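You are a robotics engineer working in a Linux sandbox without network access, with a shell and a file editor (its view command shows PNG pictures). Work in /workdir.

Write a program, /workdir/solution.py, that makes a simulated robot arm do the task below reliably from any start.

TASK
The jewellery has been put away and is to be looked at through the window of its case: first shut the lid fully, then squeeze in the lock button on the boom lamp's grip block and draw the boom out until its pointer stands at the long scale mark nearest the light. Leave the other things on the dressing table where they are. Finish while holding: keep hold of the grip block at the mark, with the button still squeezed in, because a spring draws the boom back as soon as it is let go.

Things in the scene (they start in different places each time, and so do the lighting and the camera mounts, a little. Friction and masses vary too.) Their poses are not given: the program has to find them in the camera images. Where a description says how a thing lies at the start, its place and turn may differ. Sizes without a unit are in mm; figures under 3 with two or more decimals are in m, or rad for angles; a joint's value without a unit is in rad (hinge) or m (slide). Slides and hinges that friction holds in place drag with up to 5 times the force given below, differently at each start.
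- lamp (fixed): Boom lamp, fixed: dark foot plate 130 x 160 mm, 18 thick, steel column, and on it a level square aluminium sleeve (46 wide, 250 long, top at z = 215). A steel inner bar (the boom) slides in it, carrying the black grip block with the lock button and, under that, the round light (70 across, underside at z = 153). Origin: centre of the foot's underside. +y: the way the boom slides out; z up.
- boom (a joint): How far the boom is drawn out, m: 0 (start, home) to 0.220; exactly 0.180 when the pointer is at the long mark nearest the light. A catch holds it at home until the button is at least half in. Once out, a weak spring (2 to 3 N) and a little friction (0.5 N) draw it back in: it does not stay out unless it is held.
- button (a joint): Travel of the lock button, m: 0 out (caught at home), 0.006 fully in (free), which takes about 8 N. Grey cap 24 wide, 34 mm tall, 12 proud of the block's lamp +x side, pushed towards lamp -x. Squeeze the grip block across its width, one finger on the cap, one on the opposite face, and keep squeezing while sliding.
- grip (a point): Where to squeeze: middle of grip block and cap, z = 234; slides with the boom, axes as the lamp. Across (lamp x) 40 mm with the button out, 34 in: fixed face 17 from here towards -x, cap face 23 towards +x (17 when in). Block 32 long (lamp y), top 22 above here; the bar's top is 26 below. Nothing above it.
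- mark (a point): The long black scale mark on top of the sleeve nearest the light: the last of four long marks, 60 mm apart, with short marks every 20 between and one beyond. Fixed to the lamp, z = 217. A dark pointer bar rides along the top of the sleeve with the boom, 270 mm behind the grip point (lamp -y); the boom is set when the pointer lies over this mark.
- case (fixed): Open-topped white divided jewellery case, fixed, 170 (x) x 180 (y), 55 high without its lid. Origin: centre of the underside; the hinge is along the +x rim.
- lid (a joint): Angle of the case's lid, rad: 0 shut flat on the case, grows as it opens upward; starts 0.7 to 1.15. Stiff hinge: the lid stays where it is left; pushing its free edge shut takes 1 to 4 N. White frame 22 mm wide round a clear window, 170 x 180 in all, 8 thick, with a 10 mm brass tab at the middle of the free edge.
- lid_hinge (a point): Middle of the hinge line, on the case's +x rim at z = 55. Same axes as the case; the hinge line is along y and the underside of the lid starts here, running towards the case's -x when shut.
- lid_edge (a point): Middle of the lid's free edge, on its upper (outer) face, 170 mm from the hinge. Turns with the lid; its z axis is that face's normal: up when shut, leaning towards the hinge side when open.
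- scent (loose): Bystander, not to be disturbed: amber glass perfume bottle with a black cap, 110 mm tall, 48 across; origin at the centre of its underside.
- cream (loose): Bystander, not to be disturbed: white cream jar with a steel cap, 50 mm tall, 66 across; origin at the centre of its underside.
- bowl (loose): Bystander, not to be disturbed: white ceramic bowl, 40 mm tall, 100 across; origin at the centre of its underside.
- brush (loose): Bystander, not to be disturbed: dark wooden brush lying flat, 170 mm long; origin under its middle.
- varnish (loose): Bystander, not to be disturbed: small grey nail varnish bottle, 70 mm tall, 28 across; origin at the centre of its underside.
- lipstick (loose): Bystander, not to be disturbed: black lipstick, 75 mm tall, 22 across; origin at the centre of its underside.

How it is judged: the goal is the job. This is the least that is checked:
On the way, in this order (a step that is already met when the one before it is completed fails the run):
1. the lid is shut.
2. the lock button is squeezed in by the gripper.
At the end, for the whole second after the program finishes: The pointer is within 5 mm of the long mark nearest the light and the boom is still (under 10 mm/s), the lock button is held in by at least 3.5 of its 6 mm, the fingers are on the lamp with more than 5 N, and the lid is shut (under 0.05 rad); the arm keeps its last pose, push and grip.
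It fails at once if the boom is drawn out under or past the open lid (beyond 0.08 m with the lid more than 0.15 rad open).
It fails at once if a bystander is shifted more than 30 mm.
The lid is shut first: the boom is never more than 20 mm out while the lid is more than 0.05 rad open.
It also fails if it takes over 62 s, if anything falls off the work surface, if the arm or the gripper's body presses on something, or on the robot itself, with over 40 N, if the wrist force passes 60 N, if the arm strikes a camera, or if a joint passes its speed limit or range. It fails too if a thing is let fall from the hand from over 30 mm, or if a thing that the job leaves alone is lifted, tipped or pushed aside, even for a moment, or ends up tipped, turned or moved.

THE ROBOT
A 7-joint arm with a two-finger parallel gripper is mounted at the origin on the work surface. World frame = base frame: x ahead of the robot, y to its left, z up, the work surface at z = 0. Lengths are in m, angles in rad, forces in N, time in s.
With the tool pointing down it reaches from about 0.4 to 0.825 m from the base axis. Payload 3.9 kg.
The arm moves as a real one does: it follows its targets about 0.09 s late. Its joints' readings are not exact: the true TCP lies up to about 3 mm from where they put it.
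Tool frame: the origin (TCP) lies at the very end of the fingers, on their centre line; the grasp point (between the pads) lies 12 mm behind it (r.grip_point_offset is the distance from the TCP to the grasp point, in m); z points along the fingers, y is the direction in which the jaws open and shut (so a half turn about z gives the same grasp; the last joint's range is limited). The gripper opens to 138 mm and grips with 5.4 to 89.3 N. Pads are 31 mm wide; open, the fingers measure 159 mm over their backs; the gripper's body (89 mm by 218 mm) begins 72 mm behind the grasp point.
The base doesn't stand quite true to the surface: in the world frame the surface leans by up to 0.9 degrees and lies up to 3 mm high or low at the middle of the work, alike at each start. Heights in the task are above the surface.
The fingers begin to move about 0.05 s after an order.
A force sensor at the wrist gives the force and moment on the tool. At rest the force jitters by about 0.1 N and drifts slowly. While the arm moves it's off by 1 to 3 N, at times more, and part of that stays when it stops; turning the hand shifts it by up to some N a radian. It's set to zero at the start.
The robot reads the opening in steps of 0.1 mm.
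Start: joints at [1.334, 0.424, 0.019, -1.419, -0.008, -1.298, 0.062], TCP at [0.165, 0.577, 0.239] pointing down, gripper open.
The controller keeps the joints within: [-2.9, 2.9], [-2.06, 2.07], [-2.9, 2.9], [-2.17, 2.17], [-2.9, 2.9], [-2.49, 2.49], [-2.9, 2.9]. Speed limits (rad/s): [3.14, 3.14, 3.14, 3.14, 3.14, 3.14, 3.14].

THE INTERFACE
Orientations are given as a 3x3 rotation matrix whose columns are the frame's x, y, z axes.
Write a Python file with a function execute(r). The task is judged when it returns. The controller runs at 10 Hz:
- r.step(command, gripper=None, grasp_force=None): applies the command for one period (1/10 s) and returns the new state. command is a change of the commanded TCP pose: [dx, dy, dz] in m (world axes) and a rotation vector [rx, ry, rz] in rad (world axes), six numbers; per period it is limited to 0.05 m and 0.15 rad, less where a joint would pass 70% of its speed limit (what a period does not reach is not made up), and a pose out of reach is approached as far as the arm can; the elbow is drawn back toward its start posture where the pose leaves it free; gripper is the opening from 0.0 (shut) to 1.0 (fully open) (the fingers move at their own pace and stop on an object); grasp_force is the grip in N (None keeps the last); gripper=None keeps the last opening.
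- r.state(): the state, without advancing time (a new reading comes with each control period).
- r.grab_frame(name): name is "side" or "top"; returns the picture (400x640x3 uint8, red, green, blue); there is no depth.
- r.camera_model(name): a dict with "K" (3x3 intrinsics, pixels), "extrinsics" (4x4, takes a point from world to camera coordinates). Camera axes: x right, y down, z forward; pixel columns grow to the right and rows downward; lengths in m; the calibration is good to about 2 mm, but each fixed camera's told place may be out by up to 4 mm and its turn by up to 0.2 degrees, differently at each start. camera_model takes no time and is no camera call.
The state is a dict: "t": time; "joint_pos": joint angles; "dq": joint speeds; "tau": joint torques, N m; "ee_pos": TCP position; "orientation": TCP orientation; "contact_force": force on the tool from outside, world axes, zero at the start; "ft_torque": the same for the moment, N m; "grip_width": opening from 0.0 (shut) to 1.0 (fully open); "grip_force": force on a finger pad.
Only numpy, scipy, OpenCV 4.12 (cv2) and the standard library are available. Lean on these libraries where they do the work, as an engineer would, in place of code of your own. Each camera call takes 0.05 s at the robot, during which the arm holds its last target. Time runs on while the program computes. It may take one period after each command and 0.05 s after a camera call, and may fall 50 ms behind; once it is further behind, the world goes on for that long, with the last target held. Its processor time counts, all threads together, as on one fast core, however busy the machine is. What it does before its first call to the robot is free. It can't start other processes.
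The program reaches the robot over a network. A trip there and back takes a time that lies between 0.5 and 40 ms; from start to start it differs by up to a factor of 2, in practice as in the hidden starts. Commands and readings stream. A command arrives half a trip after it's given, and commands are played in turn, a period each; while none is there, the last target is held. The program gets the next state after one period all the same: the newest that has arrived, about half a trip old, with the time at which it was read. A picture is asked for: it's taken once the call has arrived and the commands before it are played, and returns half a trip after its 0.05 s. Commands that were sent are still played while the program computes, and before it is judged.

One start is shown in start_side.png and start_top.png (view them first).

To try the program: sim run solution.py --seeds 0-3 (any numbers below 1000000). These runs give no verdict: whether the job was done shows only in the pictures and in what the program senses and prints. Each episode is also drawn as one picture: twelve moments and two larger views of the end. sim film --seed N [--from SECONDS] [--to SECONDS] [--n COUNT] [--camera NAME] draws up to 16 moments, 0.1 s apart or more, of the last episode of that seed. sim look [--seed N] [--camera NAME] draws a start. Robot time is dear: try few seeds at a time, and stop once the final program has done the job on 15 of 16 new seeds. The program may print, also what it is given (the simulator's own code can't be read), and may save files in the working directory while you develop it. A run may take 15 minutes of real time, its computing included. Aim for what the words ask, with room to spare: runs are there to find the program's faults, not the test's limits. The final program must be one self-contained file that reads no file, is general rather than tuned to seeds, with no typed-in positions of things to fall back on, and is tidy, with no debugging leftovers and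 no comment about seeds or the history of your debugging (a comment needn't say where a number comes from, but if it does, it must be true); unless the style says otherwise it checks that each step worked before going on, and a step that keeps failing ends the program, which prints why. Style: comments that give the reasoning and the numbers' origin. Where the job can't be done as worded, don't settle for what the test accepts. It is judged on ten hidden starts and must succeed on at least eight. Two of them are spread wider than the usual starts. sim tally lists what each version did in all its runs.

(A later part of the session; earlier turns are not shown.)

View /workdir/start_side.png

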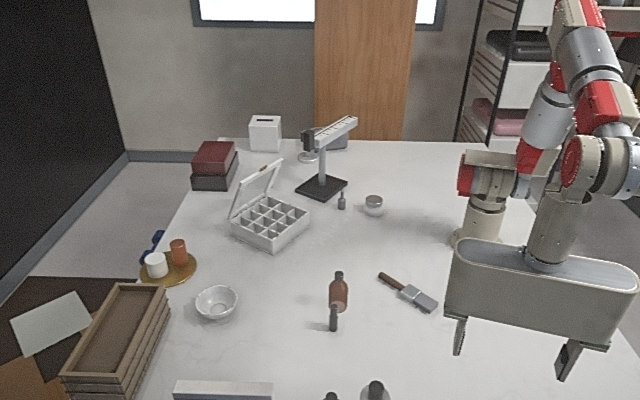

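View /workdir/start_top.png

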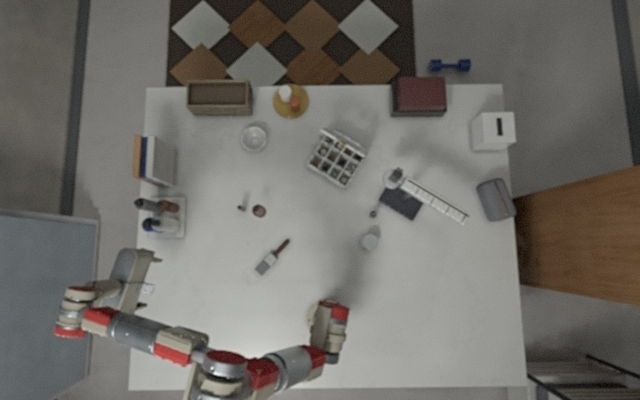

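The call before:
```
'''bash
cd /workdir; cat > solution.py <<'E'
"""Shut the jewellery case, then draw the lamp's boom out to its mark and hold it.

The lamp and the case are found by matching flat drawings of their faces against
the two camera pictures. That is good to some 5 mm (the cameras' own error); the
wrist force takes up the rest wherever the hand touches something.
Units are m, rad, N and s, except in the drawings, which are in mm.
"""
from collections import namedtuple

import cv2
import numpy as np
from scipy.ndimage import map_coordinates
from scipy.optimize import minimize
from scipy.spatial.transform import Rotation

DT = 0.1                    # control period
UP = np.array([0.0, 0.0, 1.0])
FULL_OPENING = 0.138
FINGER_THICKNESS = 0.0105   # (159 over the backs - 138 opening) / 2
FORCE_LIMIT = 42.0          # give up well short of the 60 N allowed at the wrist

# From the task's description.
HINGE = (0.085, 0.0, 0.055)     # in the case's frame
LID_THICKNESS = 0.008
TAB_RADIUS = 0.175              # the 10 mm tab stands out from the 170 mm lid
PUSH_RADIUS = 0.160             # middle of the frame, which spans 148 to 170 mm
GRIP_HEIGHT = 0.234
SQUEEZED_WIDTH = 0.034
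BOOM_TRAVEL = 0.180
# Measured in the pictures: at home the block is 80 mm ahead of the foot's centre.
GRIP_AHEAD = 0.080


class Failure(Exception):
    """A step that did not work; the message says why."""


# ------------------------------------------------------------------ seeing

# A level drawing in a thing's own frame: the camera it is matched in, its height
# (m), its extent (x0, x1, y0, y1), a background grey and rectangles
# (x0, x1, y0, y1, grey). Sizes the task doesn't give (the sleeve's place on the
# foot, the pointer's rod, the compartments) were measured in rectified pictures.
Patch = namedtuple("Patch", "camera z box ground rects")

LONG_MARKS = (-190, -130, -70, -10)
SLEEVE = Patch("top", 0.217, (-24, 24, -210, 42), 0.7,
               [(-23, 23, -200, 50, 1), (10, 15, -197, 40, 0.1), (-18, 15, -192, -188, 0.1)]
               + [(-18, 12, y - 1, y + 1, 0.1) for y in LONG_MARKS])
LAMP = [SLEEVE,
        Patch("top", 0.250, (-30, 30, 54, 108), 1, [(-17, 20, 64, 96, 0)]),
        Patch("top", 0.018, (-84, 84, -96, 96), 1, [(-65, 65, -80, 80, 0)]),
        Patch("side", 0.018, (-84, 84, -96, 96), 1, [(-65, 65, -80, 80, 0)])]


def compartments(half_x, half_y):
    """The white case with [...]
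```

```text
0 [ 0.595 -0.235] 0.007 [0.597 0.086] -0.12 0.81 1.2
1 [ 0.564 -0.296] -0.378 [0.693 0.001] -0.316 0.95 1.3
2 [ 0.66  -0.163] 0.493 [0.515 0.098] 0.452 0.96 1.2
3 [ 0.513 -0.29 ] -0.243 [0.577 0.007] -0.356 1.03 1.4
4 [ 0.588 -0.259] 0.036 [0.584 0.047] -0.045 1.09 1.3
5 [ 0.572 -0.305] 0.002 [ 0.558 -0.001] -0.12 0.72 1.5
6 [ 0.59  -0.368] 0.128 [ 0.568 -0.056] 0.08 1.0 1.3
7 [ 0.542 -0.309] 0.023 [0.533 0.013] 0.127 1.06 1.4
8 [ 0.577 -0.18 ] 0.015 [0.587 0.12 ] -0.036 0.75 1.5
9 [ 0.629 -0.285] 0.312 [0.538 0.024] 0.436 0.69 1.3
10 [ 0.539 -0.335] -0.301 [ 0.627 -0.054] -0.181 0.9 1.3
11 [ 0.551 -0.369] -0.176 [ 0.603 -0.049] -0.286 1.15 1.3
12 [ 0.501 -0.28 ] -0.056 [0.514 0.015] -0.167 1.11 1.5
13 [ 0.649 -0.283] 0.182 [0.576 0.035] 0.033 1.11 1.3
14 [ 0.554 -0.387] 0.184 [ 0.505 -0.083] 0.252 0.92 1.4
15 [ 0.634 -0.286] 0.054 [0.619 0.009] 0.011 0.9 1.4
seed 0: ran (33.62 s, 1.39 s of it while the program computed)
  peaks (forces smoothed over 0.04 s; joint_speed as a share of its limit): {'wrist_N': 23.34, 'joint_speed': 0.19}
  printed:
    lid (np.float32(0.1342383), np.float64(1.3877787807814457e-16)) [(np.float32(0.1213392), np.float64(0.040000000000000174)), (np.float32(0.15563086), np.float64(-0.00999999999999987))]
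    width 0.03388512865242041 40.00268518924713 [-0.00151491  0.00039972 -0.00075048]
    out [-0.00075831  0.17937881  0.00030868] 0.03388512865242041 [-0.2341315  -3.75106712 -3.80300547]
    KEY f4152158
seed 0 drawn, picture: /workdir/pics/film_17_0.png
1 run
push_l 2.0 [163.7 578.5 232.2] [ 1.3 -1.5  6.8] F [ 0.6  0.4 -0.5] w 137.0 g 0.0
push_l 2.1 [163.8 578.6 232.5] [ 1.2 -1.6  9.6] F [ 0.3  0.1 -0.8] w 117.0 g 0.0
push_l 2.2 [163.8 578.8 234.7] [ 1.2 -1.8 13.6] F [ 0.1  0.9 -1.3] w 90.6 g 0.0
push_l 2.3 [163.9 578.3 241.1] [ 1.1 -1.3 10.3] F [ 0.7  0.8 -0.1] w 63.5 g 0.0
push_l 2.4 [164.5 578.2 247.3] [ 1.2 -2.0  4.1] F [-0.0  0.4 -0.2] w 36.2 g 0.0
push_l 2.5 [165.4 577.1 249.5] [ 2.6 -3.2  1.9] F [ 0.0  0.0 -0.9] w 9.5 g 0.0
push_l 2.6 [166.6 576.6 252.1] [ 5.0 -6.6 -0.6] F [ 0.3  0.6 -0.6] w 1.2 g 0.0
push_l 2.7 [169.1 573.9 253.9] [ 7.7 -9.4 -2.5] F [-0.1  0.6 -0.2] w 0.4 g 0.0
push_l 2.8 [172.5 568.2 253.0] [ 10.9 -10.5  -1.5] F [ 0.6  0.9 -1.2] w 0.4 g 0.0
push_l 2.9 [178.6 560.9 252.4] [ 12.8 -11.6  -0.8] F [-0.4  0.6 -0.2] w 0.4 g 0.0
push_l 3.0 [189.2 551.1 252.0] [ 11.4 -11.7  -0.4] F [ 0.1  0.2 -0.2] w 0.4 g 0.0
push_l 3.1 [200.0 540.6 251.7] [ 11.3 -12.3  -0.1] F [ 0.5  1.3 -0.0] w 0.4 g 0.0
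push_l 3.2 [211.0 529.2 251.6] [ 12.1 -13.4   0.1] F [-0.0  0.3 -0.7] w 0.4 g 0.0
push_l 3.3 [222.7 516.8 251.7] [ 13.4 -14.7   0.2] F [ 0.2  0.4 -0.5] w 0.4 g 0.0
push_l 3.4 [235.6 503.2 251.7] [ 14.6 -15.9   0.2] F [-0.1  0.5 -0.8] w 0.4 g 0.0
push_l 3.5 [249.6 488.4 251.9] [ 15.8 -17.2   0.1] F [-0.0  1.2 -0.6] w 0.4 g 0.0
push_l 3.6 [264.6 472.6 252.1] [ 16.9 -18.3   0.0] F [ 0.0  0.4 -0.4] w 0.4 g 0.0
push_l 3.7 [280.6 455.7 252.2] [ 17.9 -19.3  -0.0] F [ 0.1  0.4 -0.2] w 0.4 g 0.0
push_l 3.8 [297.4 438.0 252.4] [ 18.8 -20.2  -0.1] F [0.1 0.1 0.2] w 0.4 g 0.0
push_l 3.9 [315.0 419.4 252.6] [ 19.6 -21.0  -0.2] F [ 0.6  0.3 -0.5] w 0.4 g 0.0
push_l 4.0 [333.3 400.0 252.7] [ 20.3 -21.7  -0.2] F [-0.7  0.6  0.3] w 0.4 g 0.0
push_l 4.1 [352.2 380.1 252.9] [ 20.9 -22.3  -0.2] F [ 0.3 -0.5 -0.2] w 0.4 g 0.0
push_l 4.2 [371.6 359.6 253.1] [ 21.4 -22.8  -0.3] F [ 0.4 -0.5 -0.4] w 0.4 g 0.0
push_l 4.3 [390.5 337.9 253.4] [ 22.7 -22.2  -0.5] F [ 0.4  0.6 -0.3] w 0.4 g 0.0
push_l 4.4 [408.4 314.8 253.4] [ 25.0 -20.5  -0.3] F [-1.1  0.9 -0.7] w 0.4 g 0.0
push_l 4.5 [426.9 292.4 253.3] [ 26.9 -19.5  -0.2] F [-0.2  0.8 -0.8] w 0.4 g 0.0
push_l 4.6 [447.0 271.3 253.7] [ 27.1 -19.8  -0.3] F [ 0.5  0.2 -0.5] w 0.4 g 0.0
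push_l 4.7 [467.0 250.2 253.9] [ 27.2 -19.9  -0.4] F [-0.3 -1.1  0.2] w 0.4 g 0.0
push_l 4.8 [487.0 229.3 254.0] [ 27.0 -19.9  -0.5] F [-0.3 -0.1 -0.6] w 0.4 g 0.0
push_l 4.9 [506.8 208.6 254.2] [ 26.8 -19.7  -0.5] F [ 0.6 -0.3  0.1] w 0.4 g 0.0
push_l 5.0 [526.4 188.0 254.4] [ 26.2 -19.1  -0.6] F [1.1 0.4 0.2] w 0.4 g 0.0
push_l 5.1 [545.8 166.5 254.8] [ 25.3 -17.1  -0.9] F [ 0.3  0.4 -1.3] w 0.4 g 0.0
push_l 5.2 [564.5 145.2 255.2] [ 24.3 -14.5  -1.1] F [ 0.2 -1.0 -0.9] w 0.4 g 0.0
push_l 5.3 [582.5 124.8 255.3] [ 23.2 -11.9  -1.2] F [ 0.9 -0.1 -0.7] w 0.4 g 0.0
push_l 5.4 [599.9 104.8 255.5] [22.0 -8.9 -1.2] F [ 0.3  0.7 -0.4] w 0.4 g 0.0
push_l 5.5 [616.1  87.5 255.6] [20.9 -7.6 -1.3] F [ 0.1 -0.4 -0.3] w 0.4 g 0.0
push_l 5.6 [631.1  72.4 255.6] [20.1 -7.4 -1.2] F [-0.1  0.2  0.1] w 0.4 g 0.0
push_l 5.7 [645.3  57.7 255.7] [18.9 -6.3 -1.2] F [0.8 0.7 0.3] w 0.4 g 0.0
push_l 5.8 [658.6  43.8 255.9] [17.4 -4.9 -1.3] F [ 0.7 -0.6  0.2] w 0.4 g 0.0
push_l 5.9 [670.8  31.1 256.0] [15.7 -3.4 -1.3] F [ 0.5 -0.5  0.4] w 0.4 g 0.0
push_l 6.0 [681.5  19.7 256.0] [14.4 -1.8 -1.3] F [0.8 0.6 0.1] w 0.4 g 0.0
push_l 6.1 [690.9   9.7 256.1] [12.9 -0.2 -1.4] F [ 0.6  0.8 -0.7] w 0.4 g 0.0
push_l 6.2 [699.1   1.2 256.3] [11.3  1.4 -1.5] F [ 0.0 -0.5  0.3] w 0.4 g 0.0
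push_l 6.3 [707.3  -3.2 256.0] [ 8.3  0.4 -1.1] F [-0.2  0.2 -0.3] w 0.4 g 0.0
push_l 6.4 [713.6  -5.8 255.2] [ 5.7 -0.9 -0.3] F [ 0.6  0.2 -0.3] w 0.4 g 0.0
push_l 6.5 [718.1  -8.1 254.6] [ 3.4 -0.9  0.2] F [ 0.3  0.2 -0.3] w 0.4 g 0.0
push_l 6.6 [720.8  -9.5 254.4] [ 1.4 -0.3  0.5] F [ 0.5  0.2 -0.3] w 0.4 g 0.0
push_l 6.7 [721.9  -9.9 254.3] [0.3 0.0 0.6] F [ 0.7  0.4 -0.3] w 0.4 g 0.0
push_l 6.8 [722.3  -9.6 254.2] [-0.0 -0.2  0.6] F [-0.1  0.6 -0.2] w 0.4 g 0.0
push_l 6.9 [722.6  -9.4 254.0] [-0.3 -0.4  0.9] F [ 0.1  0.7 -0.4] w 0.4 g 0.0
push_l 7.0 [722.8  -9.5 253.8] [-0.9 -0.1 -1.3] F [ 0.1  0.5 -0.3] w 0.4 g 0.0
push_l 7.1 [723.4  -9.6 253.8] [-2.2  0.4 -6.0] F [0.1 0.5 0.1] w 0.4 g 0.0
push_l 7.2 [723.7  -9.4 250.6] [-2.9  0.5 -5.2] F [ 0.3  0.7 -0.1] w 0.4 g 0.0
push_l 7.3 [722.3  -9.0 247.3] [-1.4  0.1 -1.8] F [ 0.4  0.3 -0.4] w 0.4 g 0.0
push_l 7.4 [721.8  -8.4 245.7] [-0.9 -0.6 -0.3] F [ 0.4  0.3 -0.4] w 0.4 g 0.0
push_l 7.5 [721.5  -8.2 244.9] [-0.6 -0.7  0.5] F [ 0.6  0.4 -0.3] w 0.4 g 0.0
push_l 7.6 [721.4  -8.6 244.1] [-0.5 -0.4 -1.5] F [ 0.8  0.4 -0.0] w 0.4 g 0.0
push_l 7.7 [721.3  -9.0 241.2] [-0.5 -0.0 -6.7] F [-0.0  0.4  0.4] w 0.4 g 0.0
push_l 7.8 [721.2  -9.1 234.9] [ -0.5   0.0 -11.3] F [ 0.6  0.8 -0.3] w 0.4 g 0.0
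push_l 7.9 [721.0  -9.2 226.4] [ -0.4   0.1 -13.7] F [0.1 0.6 0.9] w 0.4 g 0.0
push_l 8.0 [720.7  -9.3 215.3] [ -0.1   0.1 -10.7] F [-0.3  0.1 -0.7] w 0.4 g 0.0
push_l 8.1 [720.4  -9.2 206.4] [ 0.1  0.0 -4.6] F [ 0.4  0.7 -0.9] w 0.4 g 0.0
push_l 8.2 [720.5  -9.3 202.3] [ 0.0  0.1 -0.6] F [ 0.3  0.4 -0.7] w 0.4 g 0.0
push_l 8.3 [720.7  -9.4 201.7] [-0.2  0.2  0.0] F [ 0.1  0.3 -0.1] w 0.4 g 0.0
push_l 8.4 [720.8  -9.4 201.4] [-0.2  0.2  0.4] F [ 0.0  0.3 -0.1] w 0.4 g 0.0
push_l 8.5 [720.7  -9.4 201.1] [-0.2  0.2  0.6] F [0.2 0.2 0.0] w 0.4 g 0.0
push_l 8.6 [720.7  -9.4 200.8] [-0.1  0.2  0.9] F [ 0.2  0.5 -0.2] w 0.4 g 0.0
push_l 8.7 [720.6  -9.4 200.6] [-0.1  0.2  1.1] F [ 0.2  0.3 -0.3] w 0.4 g 0.0
push_l 8.8 [720.6  -9.3 200.3] [-0.3  0.2  1.3] F [ 0.3  0.4 -0.1] w 0.4 g 0.0
push_l 8.9 [720.4  -9.3 199.6] [-0.9  0.4  1.6] F [ 0.3  0.4 -0.3] w 0.4 g 0.0
push_l 9.0 [719.6  -9.1 198.0] [-1.4  0.6  2.6] F [0.2 0.0 0.3] w 0.4 g 0.0
push_l 9.1 [718.2  -8.6 195.6] [-1.8  0.8  4.1] F [ 0.2  0.0 -0.5] w 0.4 g 0.0
push_l 9.2 [716.4  -8.3 195.1] [-2.3  1.2  3.4] F [ 0.5  0.3 -0.2] w 0.4 g 0.0
push_l 9.3 [714.4  -8.3 195.7] [-3.0  2.1  1.3] F [0.6 0.3 0.0] w 0.4 g 0.0
push_l 9.4 [711.8  -8.1 195.5] [-3.5  3.0 -0.2] F [ 0.7  0.4 -0.3] w 0.4 g 0.0
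push_l 9.5 [708.7  -7.6 194.4] [-3.9  3.6 -1.3] F [ 0.6 -0.4 -0.1] w 0.4 g 0.0
push_l 9.6 [705.3  -5.3 192.7] [-4.4  2.5 -2.0] F [ 0.5  0.3 -0.1] w 0.4 g 0.0
push_l 9.7 [701.6  -3.1 190.4] [-4.8  1.7 -2.6] F [ 0.7 -0.0 -0.1] w 0.4 g 0.0
push_l 9.8 [700.0  -2.2 189.4] [-7.5  2.2 -4.8] F [ 4.6 -1.5  2.8] w 0.4 g 2.7
push_l 9.9 [696.2  -1.1 186.6] [-8.1  2.5 -5.6] F [ 4.6 -1.6  2.4] w 0.4 g 2.7
push_l 10.0 [691.3   0.5 182.8] [-7.8  2.5 -5.8] F [ 4.7 -1.2  2.2] w 0.4 g 2.7
push_l 10.1 [686.4   2.0 178.6] [-7.4  2.4 -5.9] F [ 5.0 -1.0  2.5] w 0.4 g 2.7
push_l 10.2 [681.7   3.5 174.3] [-7.2  2.4 -6.1] F [ 4.7 -1.1  2.3] w 0.4 g 2.6
push_l 10.3 [677.1   5.0 169.7] [-7.1  2.4 -6.5] F [ 4.8 -1.6  2.4] w 0.4 g 2.6
push_l 10.4 [672.6   6.4 164.8] [-6.9  2.4 -6.8] F [ 4.7 -1.4  2.3] w 0.4 g 2.6
push_l 10.5 [668.4   7.8 159.7] [-6.8  2.4 -7.2] F [ 5.1 -1.3  2.7] w 0.4 g 2.6
push_l 10.6 [664.3   9.1 154.3] [-6.6  2.3 -7.5] F [ 4.9 -1.5  3.0] w 0.4 g 2.6
push_l 10.7 [660.4  10.4 148.7] [-6.3  2.3 -7.7] F [ 5.2 -1.4  3.3] w 0.4 g 2.5
push_l 10.8 [656.7  11.5 143.0] [-6.0  2.2 -7.8] F [ 4.4 -1.8  2.9] w 0.4 g 2.5
push_l 10.9 [653.3  12.6 137.2] [-5.7  2.1 -7.8] F [ 4.9 -1.4  3.2] w 0.4 g 2.5
push_l 11.0 [650.4  13.5 131.4] [-5.4  2.1 -7.9] F [ 5.1 -1.5  2.9] w 0.4 g 2.5
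push_l 11.1 [647.7  14.4 125.9] [-5.2  2.0 -8.0] F [ 4.9 -1.6  2.4] w 0.4 g 2.5
push_l 11.2 [645.6  15.1 120.9] [-5.1  2.0 -8.5] F [ 4.9 -1.1  2.5] w 0.4 g 2.4
push_l 11.3 [643.8  15.7 116.6] [-5.2  2.0 -9.3] F [ 5.0 -1.3  3.0] w 0.4 g 2.4
push_l 11.4 [642.4  16.1 112.7] [ -5.3   2.0 -10.3] F [ 5.1 -1.3  3.1] w 0.4 g 2.4
push_l 11.5 [641.3  16.5 109.2] [ -5.4   2.1 -11.4] F [ 5.3 -1.1  2.7] w 0.4 g 2.4
push_l 11.6 [640.4  16.8 106.2] [ -5.5   2.1 -12.6] F [ 5.1 -1.1  3.5] w 0.4 g 2.4
push_l 11.7 [639.3  17.2 102.4] [ -5.2   2.0 -12.4] F [ 5.0 -1.5  3.9] w 0.4 g 2.4
push_l 11.8 [638.3  17.5  98.6] [ -4.8   1.9 -11.8] F [ 5.2 -1.7  4.3] w 0.4 g 2.4
push_l 11.9 [636.9  17.9  93.7] [-3.9  1.6 -9.5] F [ 4.6 -1.5  3.1] w 0.4 g 2.4
push_l 12.0 [636.0  18.2  90.3] [-3.4  1.4 -8.2] F [ 4.9 -1.6  4.3] w 0.4 g 2.4
push_l 12.1 [634.6  18.7  86.2] [-2.2  1.0 -5.6] F [ 4.3 -1.2  3.8] w 0.4 g 2.4
push_l 12.2 [633.8  19.0  83.3] [-1.5  0.8 -3.5] F [ 4.5 -1.2  3.9] w 0.4 g 2.4
push_l 12.3 [633.0  19.3  81.0] [-0.8  0.5 -1.5] F [ 4.1 -1.1  3.8] w 0.4 g 2.3
push_l 12.4 [632.7  19.4  79.8] [-0.5  0.3 -1.4] F [ 3.9 -1.0  4.4] w 0.4 g 2.3
push_l 12.5 [632.5  19.5  78.5] [-0.3  0.3 -1.0] F [ 4.3 -1.1  4.3] w 0.4 g 2.3
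push_l 12.6 [632.4  19.5  77.2] [-0.2  0.2 -0.8] F [ 4.3 -1.1  4.2] w 0.4 g 2.3
push_l 12.7 [632.3  19.6  76.1] [-0.1  0.2 -0.7] F [ 4.0 -1.3  4.1] w 0.4 g 2.3
push_l 12.8 [632.2  19.6  75.1] [ 0.0  0.2 -0.6] F [ 3.8 -1.0  4.4] w 0.4 g 2.3
push_l 12.9 [632.1  19.6  74.0] [ 0.1  0.2 -0.6] F [ 3.5 -1.1  4.5] w 0.4 g 2.4
push_l 13.0 [632.0  19.7  73.0] [ 0.2  0.1 -0.6] F [ 3.4 -1.3  4.6] w 0.4 g 2.4
push_l 13.1 [631.9  19.7  72.0] [ 0.3  0.1 -0.5] F [ 3.4 -1.0  4.7] w 0.4 g 2.4
push_l 13.2 [631.9  19.7  70.9] [ 0.3  0.0 -0.5] F [ 2.7 -0.9  4.6] w 0.4 g 2.4
push_l 13.3 [631.8  19.7  69.9] [ 0.4  0.0 -0.5] F [ 2.2 -1.4  4.4] w 0.4 g 2.4
push_l 13.4 [631.8  19.7  68.9] [ 0.5  0.0 -0.5] F [ 2.0 -1.1  4.4] w 0.4 g 2.4
push_l 13.5 [631.7  19.8  67.9] [ 0.5  0.0 -0.4] F [ 1.2 -0.8  4.6] w 0.4 g 2.4
push_l 13.6 [631.6  19.8  66.9] [ 0.6 -0.0 -0.4] F [ 1.3 -1.1  4.7] w 0.4 g 2.4
push_l 13.7 [631.6  19.8  65.9] [ 0.6 -0.0 -0.4] F [ 1.1 -1.1  4.7] w 0.4 g 2.5
push_l 13.8 [631.6  19.8  65.7] [ 0.6 -0.0 -1.3] F [ 0.5 -0.8  9.0] w 0.4 g 4.5
push_l 13.9 [631.6  19.8  65.6] [ 0.6 -0.0 -2.2] F [ 0.6 -0.8 11.7] w 0.4 g 6.0
push_l 14.0 [631.6  19.8  65.6] [ 0.6 -0.0 -3.1] F [ 0.4 -0.5 14.8] w 0.4 g 7.4
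push_l 14.1 [631.6  19.8  65.5] [ 0.6 -0.0 -3.1] F [-0.4 -0.3 17.5] w 0.4 g 8.8
push_l 14.2 [631.6  19.8  65.5] [ 0.6 -0.0 -3.1] F [-0.4 -0.3 17.5] w 0.4 g 8.8
push_l 14.3 [631.6  19.8  65.6] [ 0.6 -0.0 -0.2] F [-0.6 -0.2 17.5] w 0.4 g 8.9
push_l 14.4 [631.6  19.8  65.5] [ 0.6 -0.0  7.3] F [ 0.7 -0.2 16.9] w 0.4 g 8.7
push_l 14.5 [631.2  19.9  65.8] [ 1.1 -0.1 16.3] F [ 6.8 -0.7  2.0] w 0.4 g 0.8
push_l 14.6 [621.9  22.3  69.2] [10.3 -2.5 20.4] F [ 0.0  1.1 -2.6] w 0.4 g 0.0
push_l 14.7 [625.4  23.1  79.6] [ 6.8 -3.4 12.8] F [-0.2  0.2  0.4] w 0.4 g 0.0
shut_l 14.8 [630.5  23.5  87.3] [ 1.7 -3.8  8.7] F [0.8 0.5 0.4] w 0.4 g 0.0
shut_l 14.9 [630.1  23.4  92.6] [ 2.1 -3.6 14.0] F [ 0.3  0.1 -2.1] w 0.4 g 0.0
shut_l 15.0 [630.7  22.4 103.5] [ 1.5 -2.6 19.9] F [-0.2  0.5 -1.8] w 0.4 g 0.0
shut_l 15.1 [631.5  21.2 120.4] [ 0.7 -1.4 24.9] F [-0.1  1.1 -1.0] w 0.4 g 0.0
shut_l 15.2 [631.7  20.2 141.8] [ 0.5 -0.5 29.0] F [ 0.3  1.0 -1.1] w 0.4 g 0.0
shut_l 15.3 [631.9  19.6 166.9] [ 0.3  0.2 31.2] F [ 0.3  0.6 -0.9] w 0.4 g 0.0
shut_l 15.4 [632.0  19.3 194.1] [ 0.2  0.5 31.4] F [ 0.2 -0.4 -0.2] w 0.4 g 0.0
shut_l 15.5 [632.1  19.4 221.5] [ 0.1  0.4 29.5] F [-0.2  0.4  0.5] w 0.4 g 0.0
shut_l 15.6 [632.2  19.4 247.3] [ 0.0  0.4 25.6] F [ 0.2 -0.5  0.1] w 0.4 g 0.0
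shut_l 15.7 [632.2  19.4 269.6] [-0.0  0.4 20.0] F [1.0 0.3 0.0] w 0.4 g 0.0
shut_l 15.8 [632.2  19.4 287.1] [ 0.0  0.4 13.1] F [0.9 0.7 0.4] w 0.4 g 0.0
shut_l 15.9 [632.2  19.3 298.5] [0.0 0.4 5.3] F [0.8 0.5 0.6] w 0.4 g 0.0
shut_l 16.0 [632.1  19.5 302.8] [0.1 0.3 1.0] F [0.5 0.6 0.1] w 1.5 g 0.0
shut_l 16.1 [631.9  19.6 303.3] [-0.3 -3.3  0.4] F [ 0.4  0.4 -0.5] w 21.5 g 0.0
shut_l 16.2 [631.9  19.0 303.3] [ -1.9 -13.1  -0.2] F [ 0.5  0.7 -0.7] w 47.9 g 0.0
shut_l 16.3 [632.3  10.2 305.0] [ -5.0 -20.8  -2.7] F [0.2 0.2 0.0] w 70.3 g 0.0
shut_l 16.4 [630.2  -6.0 304.7] [ -6.5 -26.4  -3.4] F [-0.2  1.3 -0.3] w 74.4 g 0.0
shut_l 16.5 [626.0 -29.0 302.7] [ -6.4 -29.1  -2.7] F [ 0.4  0.8 -1.1] w 75.0 g 0.0
shut_l 16.6 [621.9 -55.1 301.5] [ -6.8 -31.4  -2.8] F [-0.2  0.9 -0.7] w 75.0 g 0.0
shut_l 16.7 [617.4 -83.3 300.2] [ -7.0 -32.3  -3.0] F [-0.8  1.0 -0.2] w 75.0 g 0.0
shut_l 16.8 [ 612.5 -112.5  299.5] [ -6.7 -31.3  -3.7] F [-0.2  0.6 -0.5] w 75.0 g 0.0
shut_l 16.9 [ 606.6 -141.3  299.8] [ -5.0 -28.3  -5.2] F [ 1.3  0.0 -0.2] w 75.0 g 0.0
shut_l 17.0 [ 599.5 -168.8  298.7] [ -1.4 -22.6  -5.2] F [0.8 0.3 0.7] w 75.0 g 0.0
shut_l 17.1 [ 592.7 -195.0  296.4] [  2.7 -12.9  -3.7] F [ 0.0 -2.2  0.4] w 75.0 g 0.0
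shut_l 17.2 [ 589.6 -214.0  296.0] [ 4.1 -4.3 -3.8] F [-0.7 -0.9 -0.0] w 75.0 g 0.0
shut_l 17.3 [ 590.7 -221.2  294.0] [ 2.4 -0.6 -2.0] F [ 0.0 -0.9 -0.3] w 75.0 g 0.0
shut_l 17.4 [ 592.4 -222.7  292.7] [ 0.7  0.9 -0.7] F [ 0.8  0.2 -0.7] w 75.0 g 0.0
shut_l 17.5 [ 592.4 -223.5  292.2] [ 0.8  1.8 -0.2] F [ 0.1 -0.8 -0.6] w 75.0 g 0.0
shut_l 17.6 [ 593.3 -221.6  291.7] [-0.1 -0.2  0.3] F [ 0.3  0.4 -0.6] w 75.0 g 0.0
squeez 18.2 [ 593.4 -221.5  291.4] [-0.3 -0.3  0.6] F [ 0.2  0.1 -0.7] w 75.0 g 0.0
squeez 18.3 [ 593.2 -222.3  291.4] [-0.1  0.5  0.6] F [ 0.7  0.1 -0.3] w 75.0 g 0.0
squeez 18.4 [ 593.4 -222.4  291.4] [-0.2  0.6  0.7] F [ 0.4  0.2 -0.3] w 75.0 g 0.0
squeez 18.5 [ 593.5 -222.3  291.3] [-0.3  0.6 -0.1] F [ 0.2  0.1 -0.3] w 75.0 g 0.0
squeez 18.6 [ 593.7 -222.3  291.2] [-0.5  0.5 -2.5] F [ 0.1  0.3 -0.1] w 75.0 g 0.0
squeez 18.7 [ 595.4 -222.8  291.1] [-2.2  1.0 -6.4] F [0.7 0.2 0.6] w 75.0 g 0.0
squeez 18.8 [ 595.3 -222.6  287.1] [-2.2  0.9 -7.7] F [ 0.2  0.8 -0.2] w 75.0 g 0.0
squeez 18.9 [ 594.5 -222.2  282.0] [-1.5  0.5 -8.9] F [0.5 0.4 0.2] w 75.0 g 0.0
squeez 19.0 [ 594.0 -221.9  274.7] [-0.9  0.3 -8.7] F [ 0.0 -0.3 -0.4] w 75.0 g 0.0
squeez 19.1 [ 593.6 -222.0  267.2] [-0.6  0.4 -8.6] F [0.3 0.3 0.0] w 75.0 g 0.0
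squeez 19.2 [ 593.4 -221.9  259.4] [-0.4  0.3 -8.2] F [0.1 0.3 0.2] w 75.0 g 0.0
squeez 19.3 [ 593.3 -221.8  251.7] [-0.3  0.2 -7.7] F [-0.3  0.3 -0.3] w 75.0 g 0.0
squeez 19.4 [ 593.1 -221.7  244.5] [-0.2  0.2 -6.8] F [ 0.3  0.0 -0.9] w 75.0 g 0.0
squeez 19.5 [ 593.1 -221.7  238.1] [-0.2  0.2 -5.6] F [ 0.4  0.5 -0.4] w 75.0 g 0.0
squeez 19.6 [ 593.0 -221.6  232.6] [-0.1  0.1 -4.2] F [ 0.7  0.6 -0.7] w 75.0 g 0.0
squeez 19.7 [ 593.0 -221.5  228.5] [-0.1  0.0 -2.5] F [ 0.4  0.2 -0.7] w 75.0 g 0.0
squeez 19.8 [ 593.0 -221.6  225.9] [-0.1  0.1 -0.8] F [ 0.3  0.6 -0.5] w 75.0 g 0.0
squeez 19.9 [ 593.0 -221.6  224.9] [-0.1  0.2  0.3] F [ 0.1  0.3 -0.4] w 75.0 g 0.0
squeez 20.0 [ 593.1 -221.7  224.7] [-0.2  0.2  0.4] F [ 0.4  0.4 -0.1] w 75.0 g 0.0
squeez 20.1 [ 593.1 -221.6  224.6] [-0.2  0.2  0.5] F [ 0.3  0.4 -0.1] w 75.0 g 0.0
squeez 20.2 [ 593.1 -221.6  224.5] [-0.2  0.1  0.6] F [ 0.5  0.3 -0.1] w 75.0 g 0.0
squeez 20.3 [ 593.0 -221.6  224.4] [-0.1  0.2  0.7] F [ 0.4  0.4 -0.0] w 75.0 g 0.0
squeez 20.4 [ 593.0 -221.6  224.3] [-0.1  0.2  0.8] F [ 0.3  0.3 -0.2] w 75.0 g 0.0
squeez 20.5 [ 593.0 -221.6  224.2] [-0.1  0.2  0.9] F [ 0.6  0.3 -0.3] w 73.9 g 0.0
squeez 20.6 [ 593.0 -221.6  224.1] [-0.1  0.1  1.0] F [ 0.6  0.3 -0.2] w 69.9 g 0.0
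squeez 20.7 [ 593.0 -221.6  224.1] [-0.1  0.1  1.0] F [ 0.6  0.4 -0.3] w 67.6 g 0.0
squeez 20.8 [ 593.0 -221.6  224.1] [-0.1  0.1  1.1] F [ 0.6  0.3 -0.2] w 65.6 g 0.0
squeez 20.9 [ 593.1 -221.6  224.0] [-0.1  0.2  1.1] F [ 0.6  0.4 -0.3] w 63.6 g 0.0
squeez 21.0 [ 593.1 -221.6  224.0] [-0.1  0.1  1.2] F [ 0.4  0.3 -0.2] w 61.6 g 0.0
squeez 21.1 [ 593.1 -221.6  223.9] [-0.1  0.1  1.2] F [ 0.4  0.5 -0.1] w 59.6 g 0.0
squeez 21.2 [ 593.1 -221.6  223.9] [-0.1  0.2  1.3] F [ 0.4  0.5 -0.1] w 57.6 g 0.0
squeez 21.3 [ 593.1 -221.6  223.8] [-0.1  0.1  1.4] F [ 0.4  0.6 -0.2] w 55.6 g 0.0
squeez 21.4 [ 593.1 -221.6  223.8] [-0.1  0.1  1.4] F [ 0.5  0.6 -0.1] w 53.6 g 0.0
squeez 21.5 [ 593.1 -221.6  223.7] [-0.1  0.2  1.4] F [ 0.4  0.5 -0.2] w 51.6 g 0.0
squeez 21.6 [ 593.1 -221.6  223.7] [-0.1  0.1  1.5] F [ 0.6  0.4 -0.1] w 49.6 g 0.0
squeez 21.7 [ 593.0 -221.6  223.6] [-0.0  0.1  1.6] F [ 0.3  0.4 -0.3] w 47.6 g 0.0
squeez 21.8 [ 593.1 -221.6  223.6] [-0.1  0.1  1.6] F [ 0.6  0.5 -0.2] w 45.6 g 0.0
squeez 21.9 [ 593.1 -221.6  223.5] [-0.1  0.2  1.6] F [ 0.1  0.7 -0.2] w 43.6 g 0.3
squeez 22.0 [ 594.0 -221.9  223.5] [-1.0  0.5  1.6] F [ 3.4 -0.8 -1.4] w 41.6 g 0.5
squeez 22.1 [ 594.4 -222.1  223.5] [-1.1  0.5  1.6] F [ 2.1 -0.3 -0.1] w 39.6 g 2.8
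squeez 22.2 [ 593.5 -221.7  223.5] [-0.1  0.1  1.6] F [-0.0  0.8 -2.1] w 37.8 g 6.4
squeez 22.3 [ 592.6 -221.4  223.5] [ 0.8 -0.3  1.6] F [-0.8  1.2 -3.0] w 35.8 g 7.4
squeez 22.4 [ 591.8 -221.1  223.5] [ 1.5 -0.5  1.6] F [ 0.2  0.8 -3.2] w 34.2 g 14.9
squeez 22.5 [ 591.8 -221.1  223.5] [ 1.4 -0.5  1.6] F [-0.8  1.0 -5.9] w 34.2 g 15.1
squeez 22.6 [ 591.8 -221.1  223.6] [ 1.3 -0.5  1.6] F [-0.9  1.0 -6.7] w 34.2 g 15.1
squeez 22.7 [ 591.8 -221.1  223.6] [ 1.2 -0.4  1.6] F [-1.1  1.0 -8.1] w 34.2 g 15.1
squeez 22.8 [ 591.8 -221.1  223.6] [ 1.0 -0.3  1.6] F [-1.1  1.0 -9.6] w 34.2 g 15.1
squeez 22.9 [ 591.8 -221.1  223.6] [ 0.8 -0.3  1.6] F [-0.8  1.0 -9.9] w 34.2 g 15.1
squeez 23.0 [ 591.8 -221.1  223.6] [ 0.7 -0.2  1.5] F [ -0.8   0.8 -10.7] w 34.2 g 15.0
squeez 23.1 [ 591.9 -221.1  223.6] [ 0.6 -0.2  1.5] F [ -0.8   0.9 -11.6] w 34.2 g 15.0
squeez 23.2 [ 591.8 -221.1  223.6] [ 0.5 -0.1  1.5] F [ -0.8   0.8 -12.5] w 34.2 g 15.0
squeez 23.3 [ 591.8 -221.1  223.6] [ 0.3 -0.1  1.5] F [ -0.6   0.8 -13.4] w 34.2 g 15.0
squeez 23.4 [ 591.9 -221.1  223.7] [ 0.2 -0.0  1.5] F [ -0.5   0.7 -14.3] w 34.2 g 15.0
squeez 23.5 [ 591.8 -221.1  223.7] [0.2 0.0 1.5] F [ -0.2   0.7 -15.3] w 34.2 g 15.0
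squeez 23.6 [ 591.9 -221.1  223.7] [0.1 0.0 1.4] F [ -0.2   0.7 -16.1] w 34.2 g 15.0
squeez 23.7 [ 591.8 -221.1  223.7] [0.1 0.0 1.5] F [ -0.6   0.6 -17.0] w 33.9 g 40.0
squeez 23.8 [ 591.8 -221.1  223.7] [0.0 0.0 1.5] F [ -0.5   0.7 -17.8] w 33.9 g 40.0
squeez 23.9 [ 591.8 -221.1  223.7] [-0.0  0.1  1.4] F [ -0.4   1.0 -18.8] w 33.9 g 40.0
squeez 24.0 [ 591.8 -221.1  223.7] [-0.1  0.1  1.5] F [ -0.6   0.7 -19.8] w 33.9 g 40.0
squeez 24.1 [ 591.8 -221.1  223.7] [-0.1  0.1  1.4] F [ -0.4   0.7 -20.6] w 33.9 g 40.0
squeez 24.2 [ 591.8 -221.1  223.7] [-0.2  0.1  1.4] F [ -0.3   0.7 -21.4] w 33.9 g 40.0
squeez 24.3 [ 591.9 -221.1  223.7] [-0.2  0.1  1.4] F [ -0.3   0.6 -22.3] w 33.9 g 40.0
squeez 24.4 [ 591.8 -221.1  223.7] [-0.2  0.2  1.4] F [ -0.3   0.6 -23.1] w 33.9 g 40.0
draw_b 24.5 [ 591.8 -221.1  223.8] [-0.2  0.3  0.5] F [ -0.3   0.6 -23.3] w 33.9 g 40.0
draw_b 24.6 [ 591.8 -221.1  223.7] [-0.1  0.7 -0.4] F [  0.0   0.9 -21.5] w 33.9 g 40.0
draw_b 24.7 [ 591.9 -221.1  223.7] [ 0.1  1.3 -1.3] F [ -0.1   1.1 -19.3] w 33.9 g 40.0
draw_b 24.8 [ 591.8 -221.1  223.7] [ 0.5  2.2 -2.0] F [  0.2   1.3 -16.3] w 33.9 g 40.0
draw_b 24.9 [ 591.8 -221.1  223.7] [ 0.9  3.4 -2.6] F [  0.3   0.3 -13.3] w 33.9 g 40.0
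draw_b 25.0 [ 591.8 -221.1  223.6] [ 1.5  4.8 -3.1] F [-0.3  0.4 -9.7] w 33.9 g 40.0
draw_b 25.1 [ 591.8 -221.1  223.6] [ 2.1  6.4 -3.5] F [-1.1  0.4 -5.7] w 33.9 g 39.9
draw_b 25.2 [ 592.1 -220.5  223.6] [ 2.5  7.7 -3.7] F [-2.3 -1.7 -2.7] w 33.9 g 39.9
draw_b 25.3 [ 593.1 -218.0  223.6] [ 2.3  7.3 -3.8] F [-2.6 -1.7  0.3] w 33.9 g 39.9
draw_b 25.4 [ 594.3 -215.0  223.6] [ 1.9  6.5 -3.8] F [-2.6 -1.5  2.7] w 33.9 g 39.9
draw_b 25.5 [ 595.4 -212.2  223.6] [ 1.8  6.3 -3.7] F [-2.5 -1.2  4.5] w 33.9 g 40.0
draw_b 25.6 [ 596.2 -210.2  223.6] [ 2.0  7.0 -3.5] F [-2.1 -2.0  4.6] w 33.9 g 40.0
draw_b 25.7 [ 596.8 -208.5  223.6] [ 2.4  8.3 -3.3] F [-2.0 -2.9  4.9] w 33.9 g 40.0
draw_b 25.8 [ 598.3 -204.7  223.6] [ 2.1  7.7 -3.1] F [-2.2 -1.9  5.6] w 33.9 g 40.0
draw_b 25.9 [ 599.9 -200.7  223.6] [ 1.8  7.0 -2.8] F [-1.2 -1.7  5.9] w 33.9 g 40.0
draw_b 26.0 [ 601.0 -197.9  223.6] [ 2.1  7.7 -2.6] F [-1.0 -2.4  6.1] w 33.9 g 40.0
draw_b 26.1 [ 602.3 -194.5  223.6] [ 2.2  7.9 -2.4] F [-0.1 -2.8  6.2] w 33.9 g 40.0
draw_b 26.2 [ 603.7 -191.0  223.6] [ 2.4  8.2 -2.1] F [ 0.2 -3.3  5.0] w 33.9 g 40.0
draw_b 26.3 [ 605.1 -187.5  223.6] [ 2.6  8.6 -2.0] F [ 1.4 -3.0  4.8] w 33.9 g 40.0
draw_b 26.4 [ 606.3 -184.3  223.6] [ 3.0  9.4 -1.7] F [ 1.1 -3.9  7.8] w 33.9 g 40.0
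draw_b 26.5 [ 607.9 -180.3  223.6] [ 3.2  9.6 -1.4] F [ 1.7 -3.5  9.4] w 33.9 g 40.0
draw_b 26.6 [ 609.5 -176.1  223.6] [ 3.3  9.6 -1.1] F [ 1.6 -3.6  7.6] w 33.9 g 40.0
draw_b 26.7 [ 611.2 -171.9  223.6] [ 3.5  9.7 -0.8] F [ 1.7 -3.3  6.3] w 33.9 g 40.0
draw_b 26.8 [ 612.9 -167.5  223.6] [ 3.7  9.7 -0.5] F [ 1.5 -3.7  5.8] w 33.9 g 40.0
draw_b 26.9 [ 614.7 -163.1  223.7] [ 3.8  9.8 -0.3] F [ 1.3 -3.6  5.0] w 33.9 g 40.0
draw_b 27.0 [ 616.4 -158.6  223.7] [ 3.9  9.8 -0.1] F [ 1.0 -3.7  4.5] w 33.9 g 40.0
draw_b 27.1 [ 618.5 -153.4  223.7] [3.8 9.1 0.1] F [ 1.3 -3.3  3.8] w 33.9 g 40.0
draw_b 27.2 [ 620.7 -147.7  223.7] [3.5 8.0 0.2] F [-1.0 -2.9  4.4] w 33.9 g 40.0
draw_b 27.3 [ 622.8 -142.4  223.7] [3.2 7.3 0.4] F [-1.4 -2.5  4.1] w 33.9 g 40.0
draw_b 27.4 [ 624.9 -137.0  223.7] [2.9 6.5 0.5] F [-2.2 -2.0  5.1] w 33.9 g 40.0
draw_b 27.5 [ 626.9 -131.9  223.7] [2.7 6.0 0.7] F [-2.7 -1.5  5.2] w 33.9 g 40.0
draw_b 27.6 [ 628.8 -127.0  223.7] [2.5 5.7 0.9] F [-3.0 -1.7  4.5] w 33.9 g 40.0
draw_b 27.7 [ 630.7 -122.2  223.7] [2.3 5.5 1.1] F [-2.9 -2.0  3.5] w 33.9 g 40.0
draw_b 27.8 [ 632.5 -117.5  223.8] [2.1 5.2 1.2] F [-2.6 -1.8  2.9] w 33.9 g 40.0
draw_b 27.9 [ 634.3 -112.9  223.8] [2.0 5.0 1.3] F [-2.0 -2.5  1.8] w 33.9 g 40.0
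draw_b 28.0 [ 636.1 -108.4  223.8] [1.9 4.7 1.4] F [-1.8 -2.3  0.9] w 33.9 g 40.0
draw_b 28.1 [ 637.9 -103.9  223.8] [1.7 4.5 1.4] F [-1.1 -2.6  0.1] w 33.9 g 40.0
draw_b 28.2 [639.6 -99.6 223.9] [1.6 4.2 1.3] F [-1.3 -2.8 -1.4] w 33.9 g 40.0
draw_b 28.3 [641.1 -95.6 223.9] [1.6 4.2 1.3] F [-0.9 -2.4 -1.9] w 33.9 g 40.0
draw_b 28.4 [642.6 -91.8 223.9] [1.6 4.2 1.2] F [-0.8 -2.9 -2.3] w 33.9 g 40.0
draw_b 28.5 [644.1 -88.1 223.9] [1.6 4.1 1.1] F [-0.9 -3.3 -3.2] w 33.9 g 40.0
draw_b 28.6 [645.5 -84.5 223.9] [1.6 3.9 1.0] F [-0.4 -2.9 -4.0] w 33.9 g 40.0
draw_b 28.7 [646.9 -81.0 224.0] [1.5 3.7 0.8] F [-0.6 -2.9 -3.3] w 33.9 g 40.0
draw_b 28.8 [648.2 -77.7 224.0] [1.5 3.6 0.6] F [-0.8 -3.0 -3.4] w 33.9 g 40.0
draw_b 28.9 [649.4 -74.6 224.0] [1.4 3.3 0.5] F [-1.1 -3.1 -3.1] w 33.9 g 40.0
draw_b 29.0 [650.6 -71.6 224.0] [1.3 3.1 0.4] F [-0.9 -2.8 -2.6] w 33.9 g 40.0
draw_b 29.1 [651.7 -68.8 224.0] [1.2 2.9 0.2] F [-1.4 -2.7 -2.2] w 33.9 g 40.0
draw_b 29.2 [652.7 -66.3 224.0] [1.2 2.6 0.2] F [-1.9 -2.9 -1.7] w 33.9 g 40.0
draw_b 29.3 [653.6 -63.9 224.0] [1.0 2.4 0.1] F [-2.4 -2.5 -1.1] w 33.9 g 40.0
draw_b 29.4 [654.4 -61.8 224.0] [0.9 2.1 0.1] F [-2.7 -2.4 -0.5] w 33.9 g 40.0
draw_b 29.5 [655.2 -59.9 224.0] [0.7 1.9 0.0] F [-2.8 -1.8  0.2] w 33.9 g 40.0
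draw_b 29.6 [655.8 -58.3 224.0] [0.5 1.7 0.0] F [-3.1 -2.1  0.2] w 33.9 g 40.0
draw_b 29.7 [656.4 -56.9 224.0] [0.3 1.4 0.1] F [-2.4 -2.2  0.5] w 33.9 g 40.0
draw_b 29.8 [656.9 -55.7 224.0] [0.2 1.1 0.1] F [-2.9 -1.9  1.5] w 33.9 g 40.0
draw_b 29.9 [657.2 -54.7 224.0] [-0.1  0.8  0.1] F [-2.7 -1.9  1.5] w 33.9 g 40.0
draw_b 30.0 [657.5 -54.0 224.0] [-0.3  0.5  0.2] F [-2.4 -2.2  1.7] w 33.9 g 40.0
draw_b 30.1 [657.7 -53.4 224.0] [-0.5  0.1  0.3] F [-2.1 -2.6  2.2] w 33.9 g 40.0
draw_b 30.2 [657.8 -53.2 224.0] [-0.6 -0.1  0.3] F [-1.7 -2.5  1.9] w 33.9 g 40.0
draw_b 30.3 [657.9 -53.0 224.0] [-0.6 -0.3  0.3] F [-1.5 -2.6  2.1] w 33.9 g 40.0
draw_b 30.4 [657.9 -52.9 224.0] [-0.7 -0.4  0.3] F [-1.2 -2.7  2.3] w 33.9 g 40.0
draw_b 30.5 [658.0 -52.8 224.0] [-0.8 -0.7  0.4] F [-0.9 -2.8  2.3] w 33.9 g 40.0
draw_b 30.6 [658.0 -52.8 224.0] [-0.9 -0.9  0.4] F [-0.5 -2.4  2.4] w 33.9 g 40.0
draw_b 30.7 [658.0 -52.8 224.0] [-1.0 -1.1  0.6] F [-0.1 -1.9  1.9] w 33.9 g 40.0
draw_b 30.8 [657.8 -53.3 224.0] [-0.8 -0.8  0.6] F [-0.1 -2.1  1.5] w 33.9 g 40.0
draw_b 30.9 [657.6 -53.7 224.0] [-0.7 -0.5  0.7] F [ 0.2 -2.2  1.5] w 33.9 g 40.0
draw_b 31.0 [657.5 -53.9 224.0] [-0.5 -0.3  0.8] F [ 0.3 -2.4  1.2] w 33.9 g 40.0
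draw_b 31.1 [657.4 -54.1 224.0] [-0.4  0.0  0.8] F [ 0.3 -2.3  1.2] w 33.9 g 40.0
draw_b 31.2 [657.4 -54.2 224.0] [-0.3  0.2  0.9] F [ 0.5 -2.2  1.0] w 33.9 g 40.0
draw_b 31.3 [657.4 -54.3 224.0] [-0.2  0.5  0.9] F [ 0.4 -2.2  1.0] w 33.9 g 40.0
draw_b 31.4 [657.4 -54.3 224.0] [-0.0  0.6  1.0] F [ 0.3 -2.6 -1.0] w 33.9 g 40.0
draw_b 31.5 [657.4 -54.3 224.0] [-0.0  0.6  0.9] F [ 0.3 -2.8 -2.3] w 33.9 g 40.0
draw_b 31.6 [657.4 -54.3 224.0] [-0.0  0.7  0.9] F [ 0.2 -3.1 -3.0] w 33.9 g 40.0
draw_b 31.7 [657.4 -54.3 224.0] [-0.0  0.6  0.9] F [ 0.2 -3.3 -3.5] w 33.9 g 40.0
draw_b 31.8 [657.4 -54.2 224.1] [-0.1  0.5  0.9] F [ 0.1 -3.4 -3.9] w 33.9 g 40.0
```

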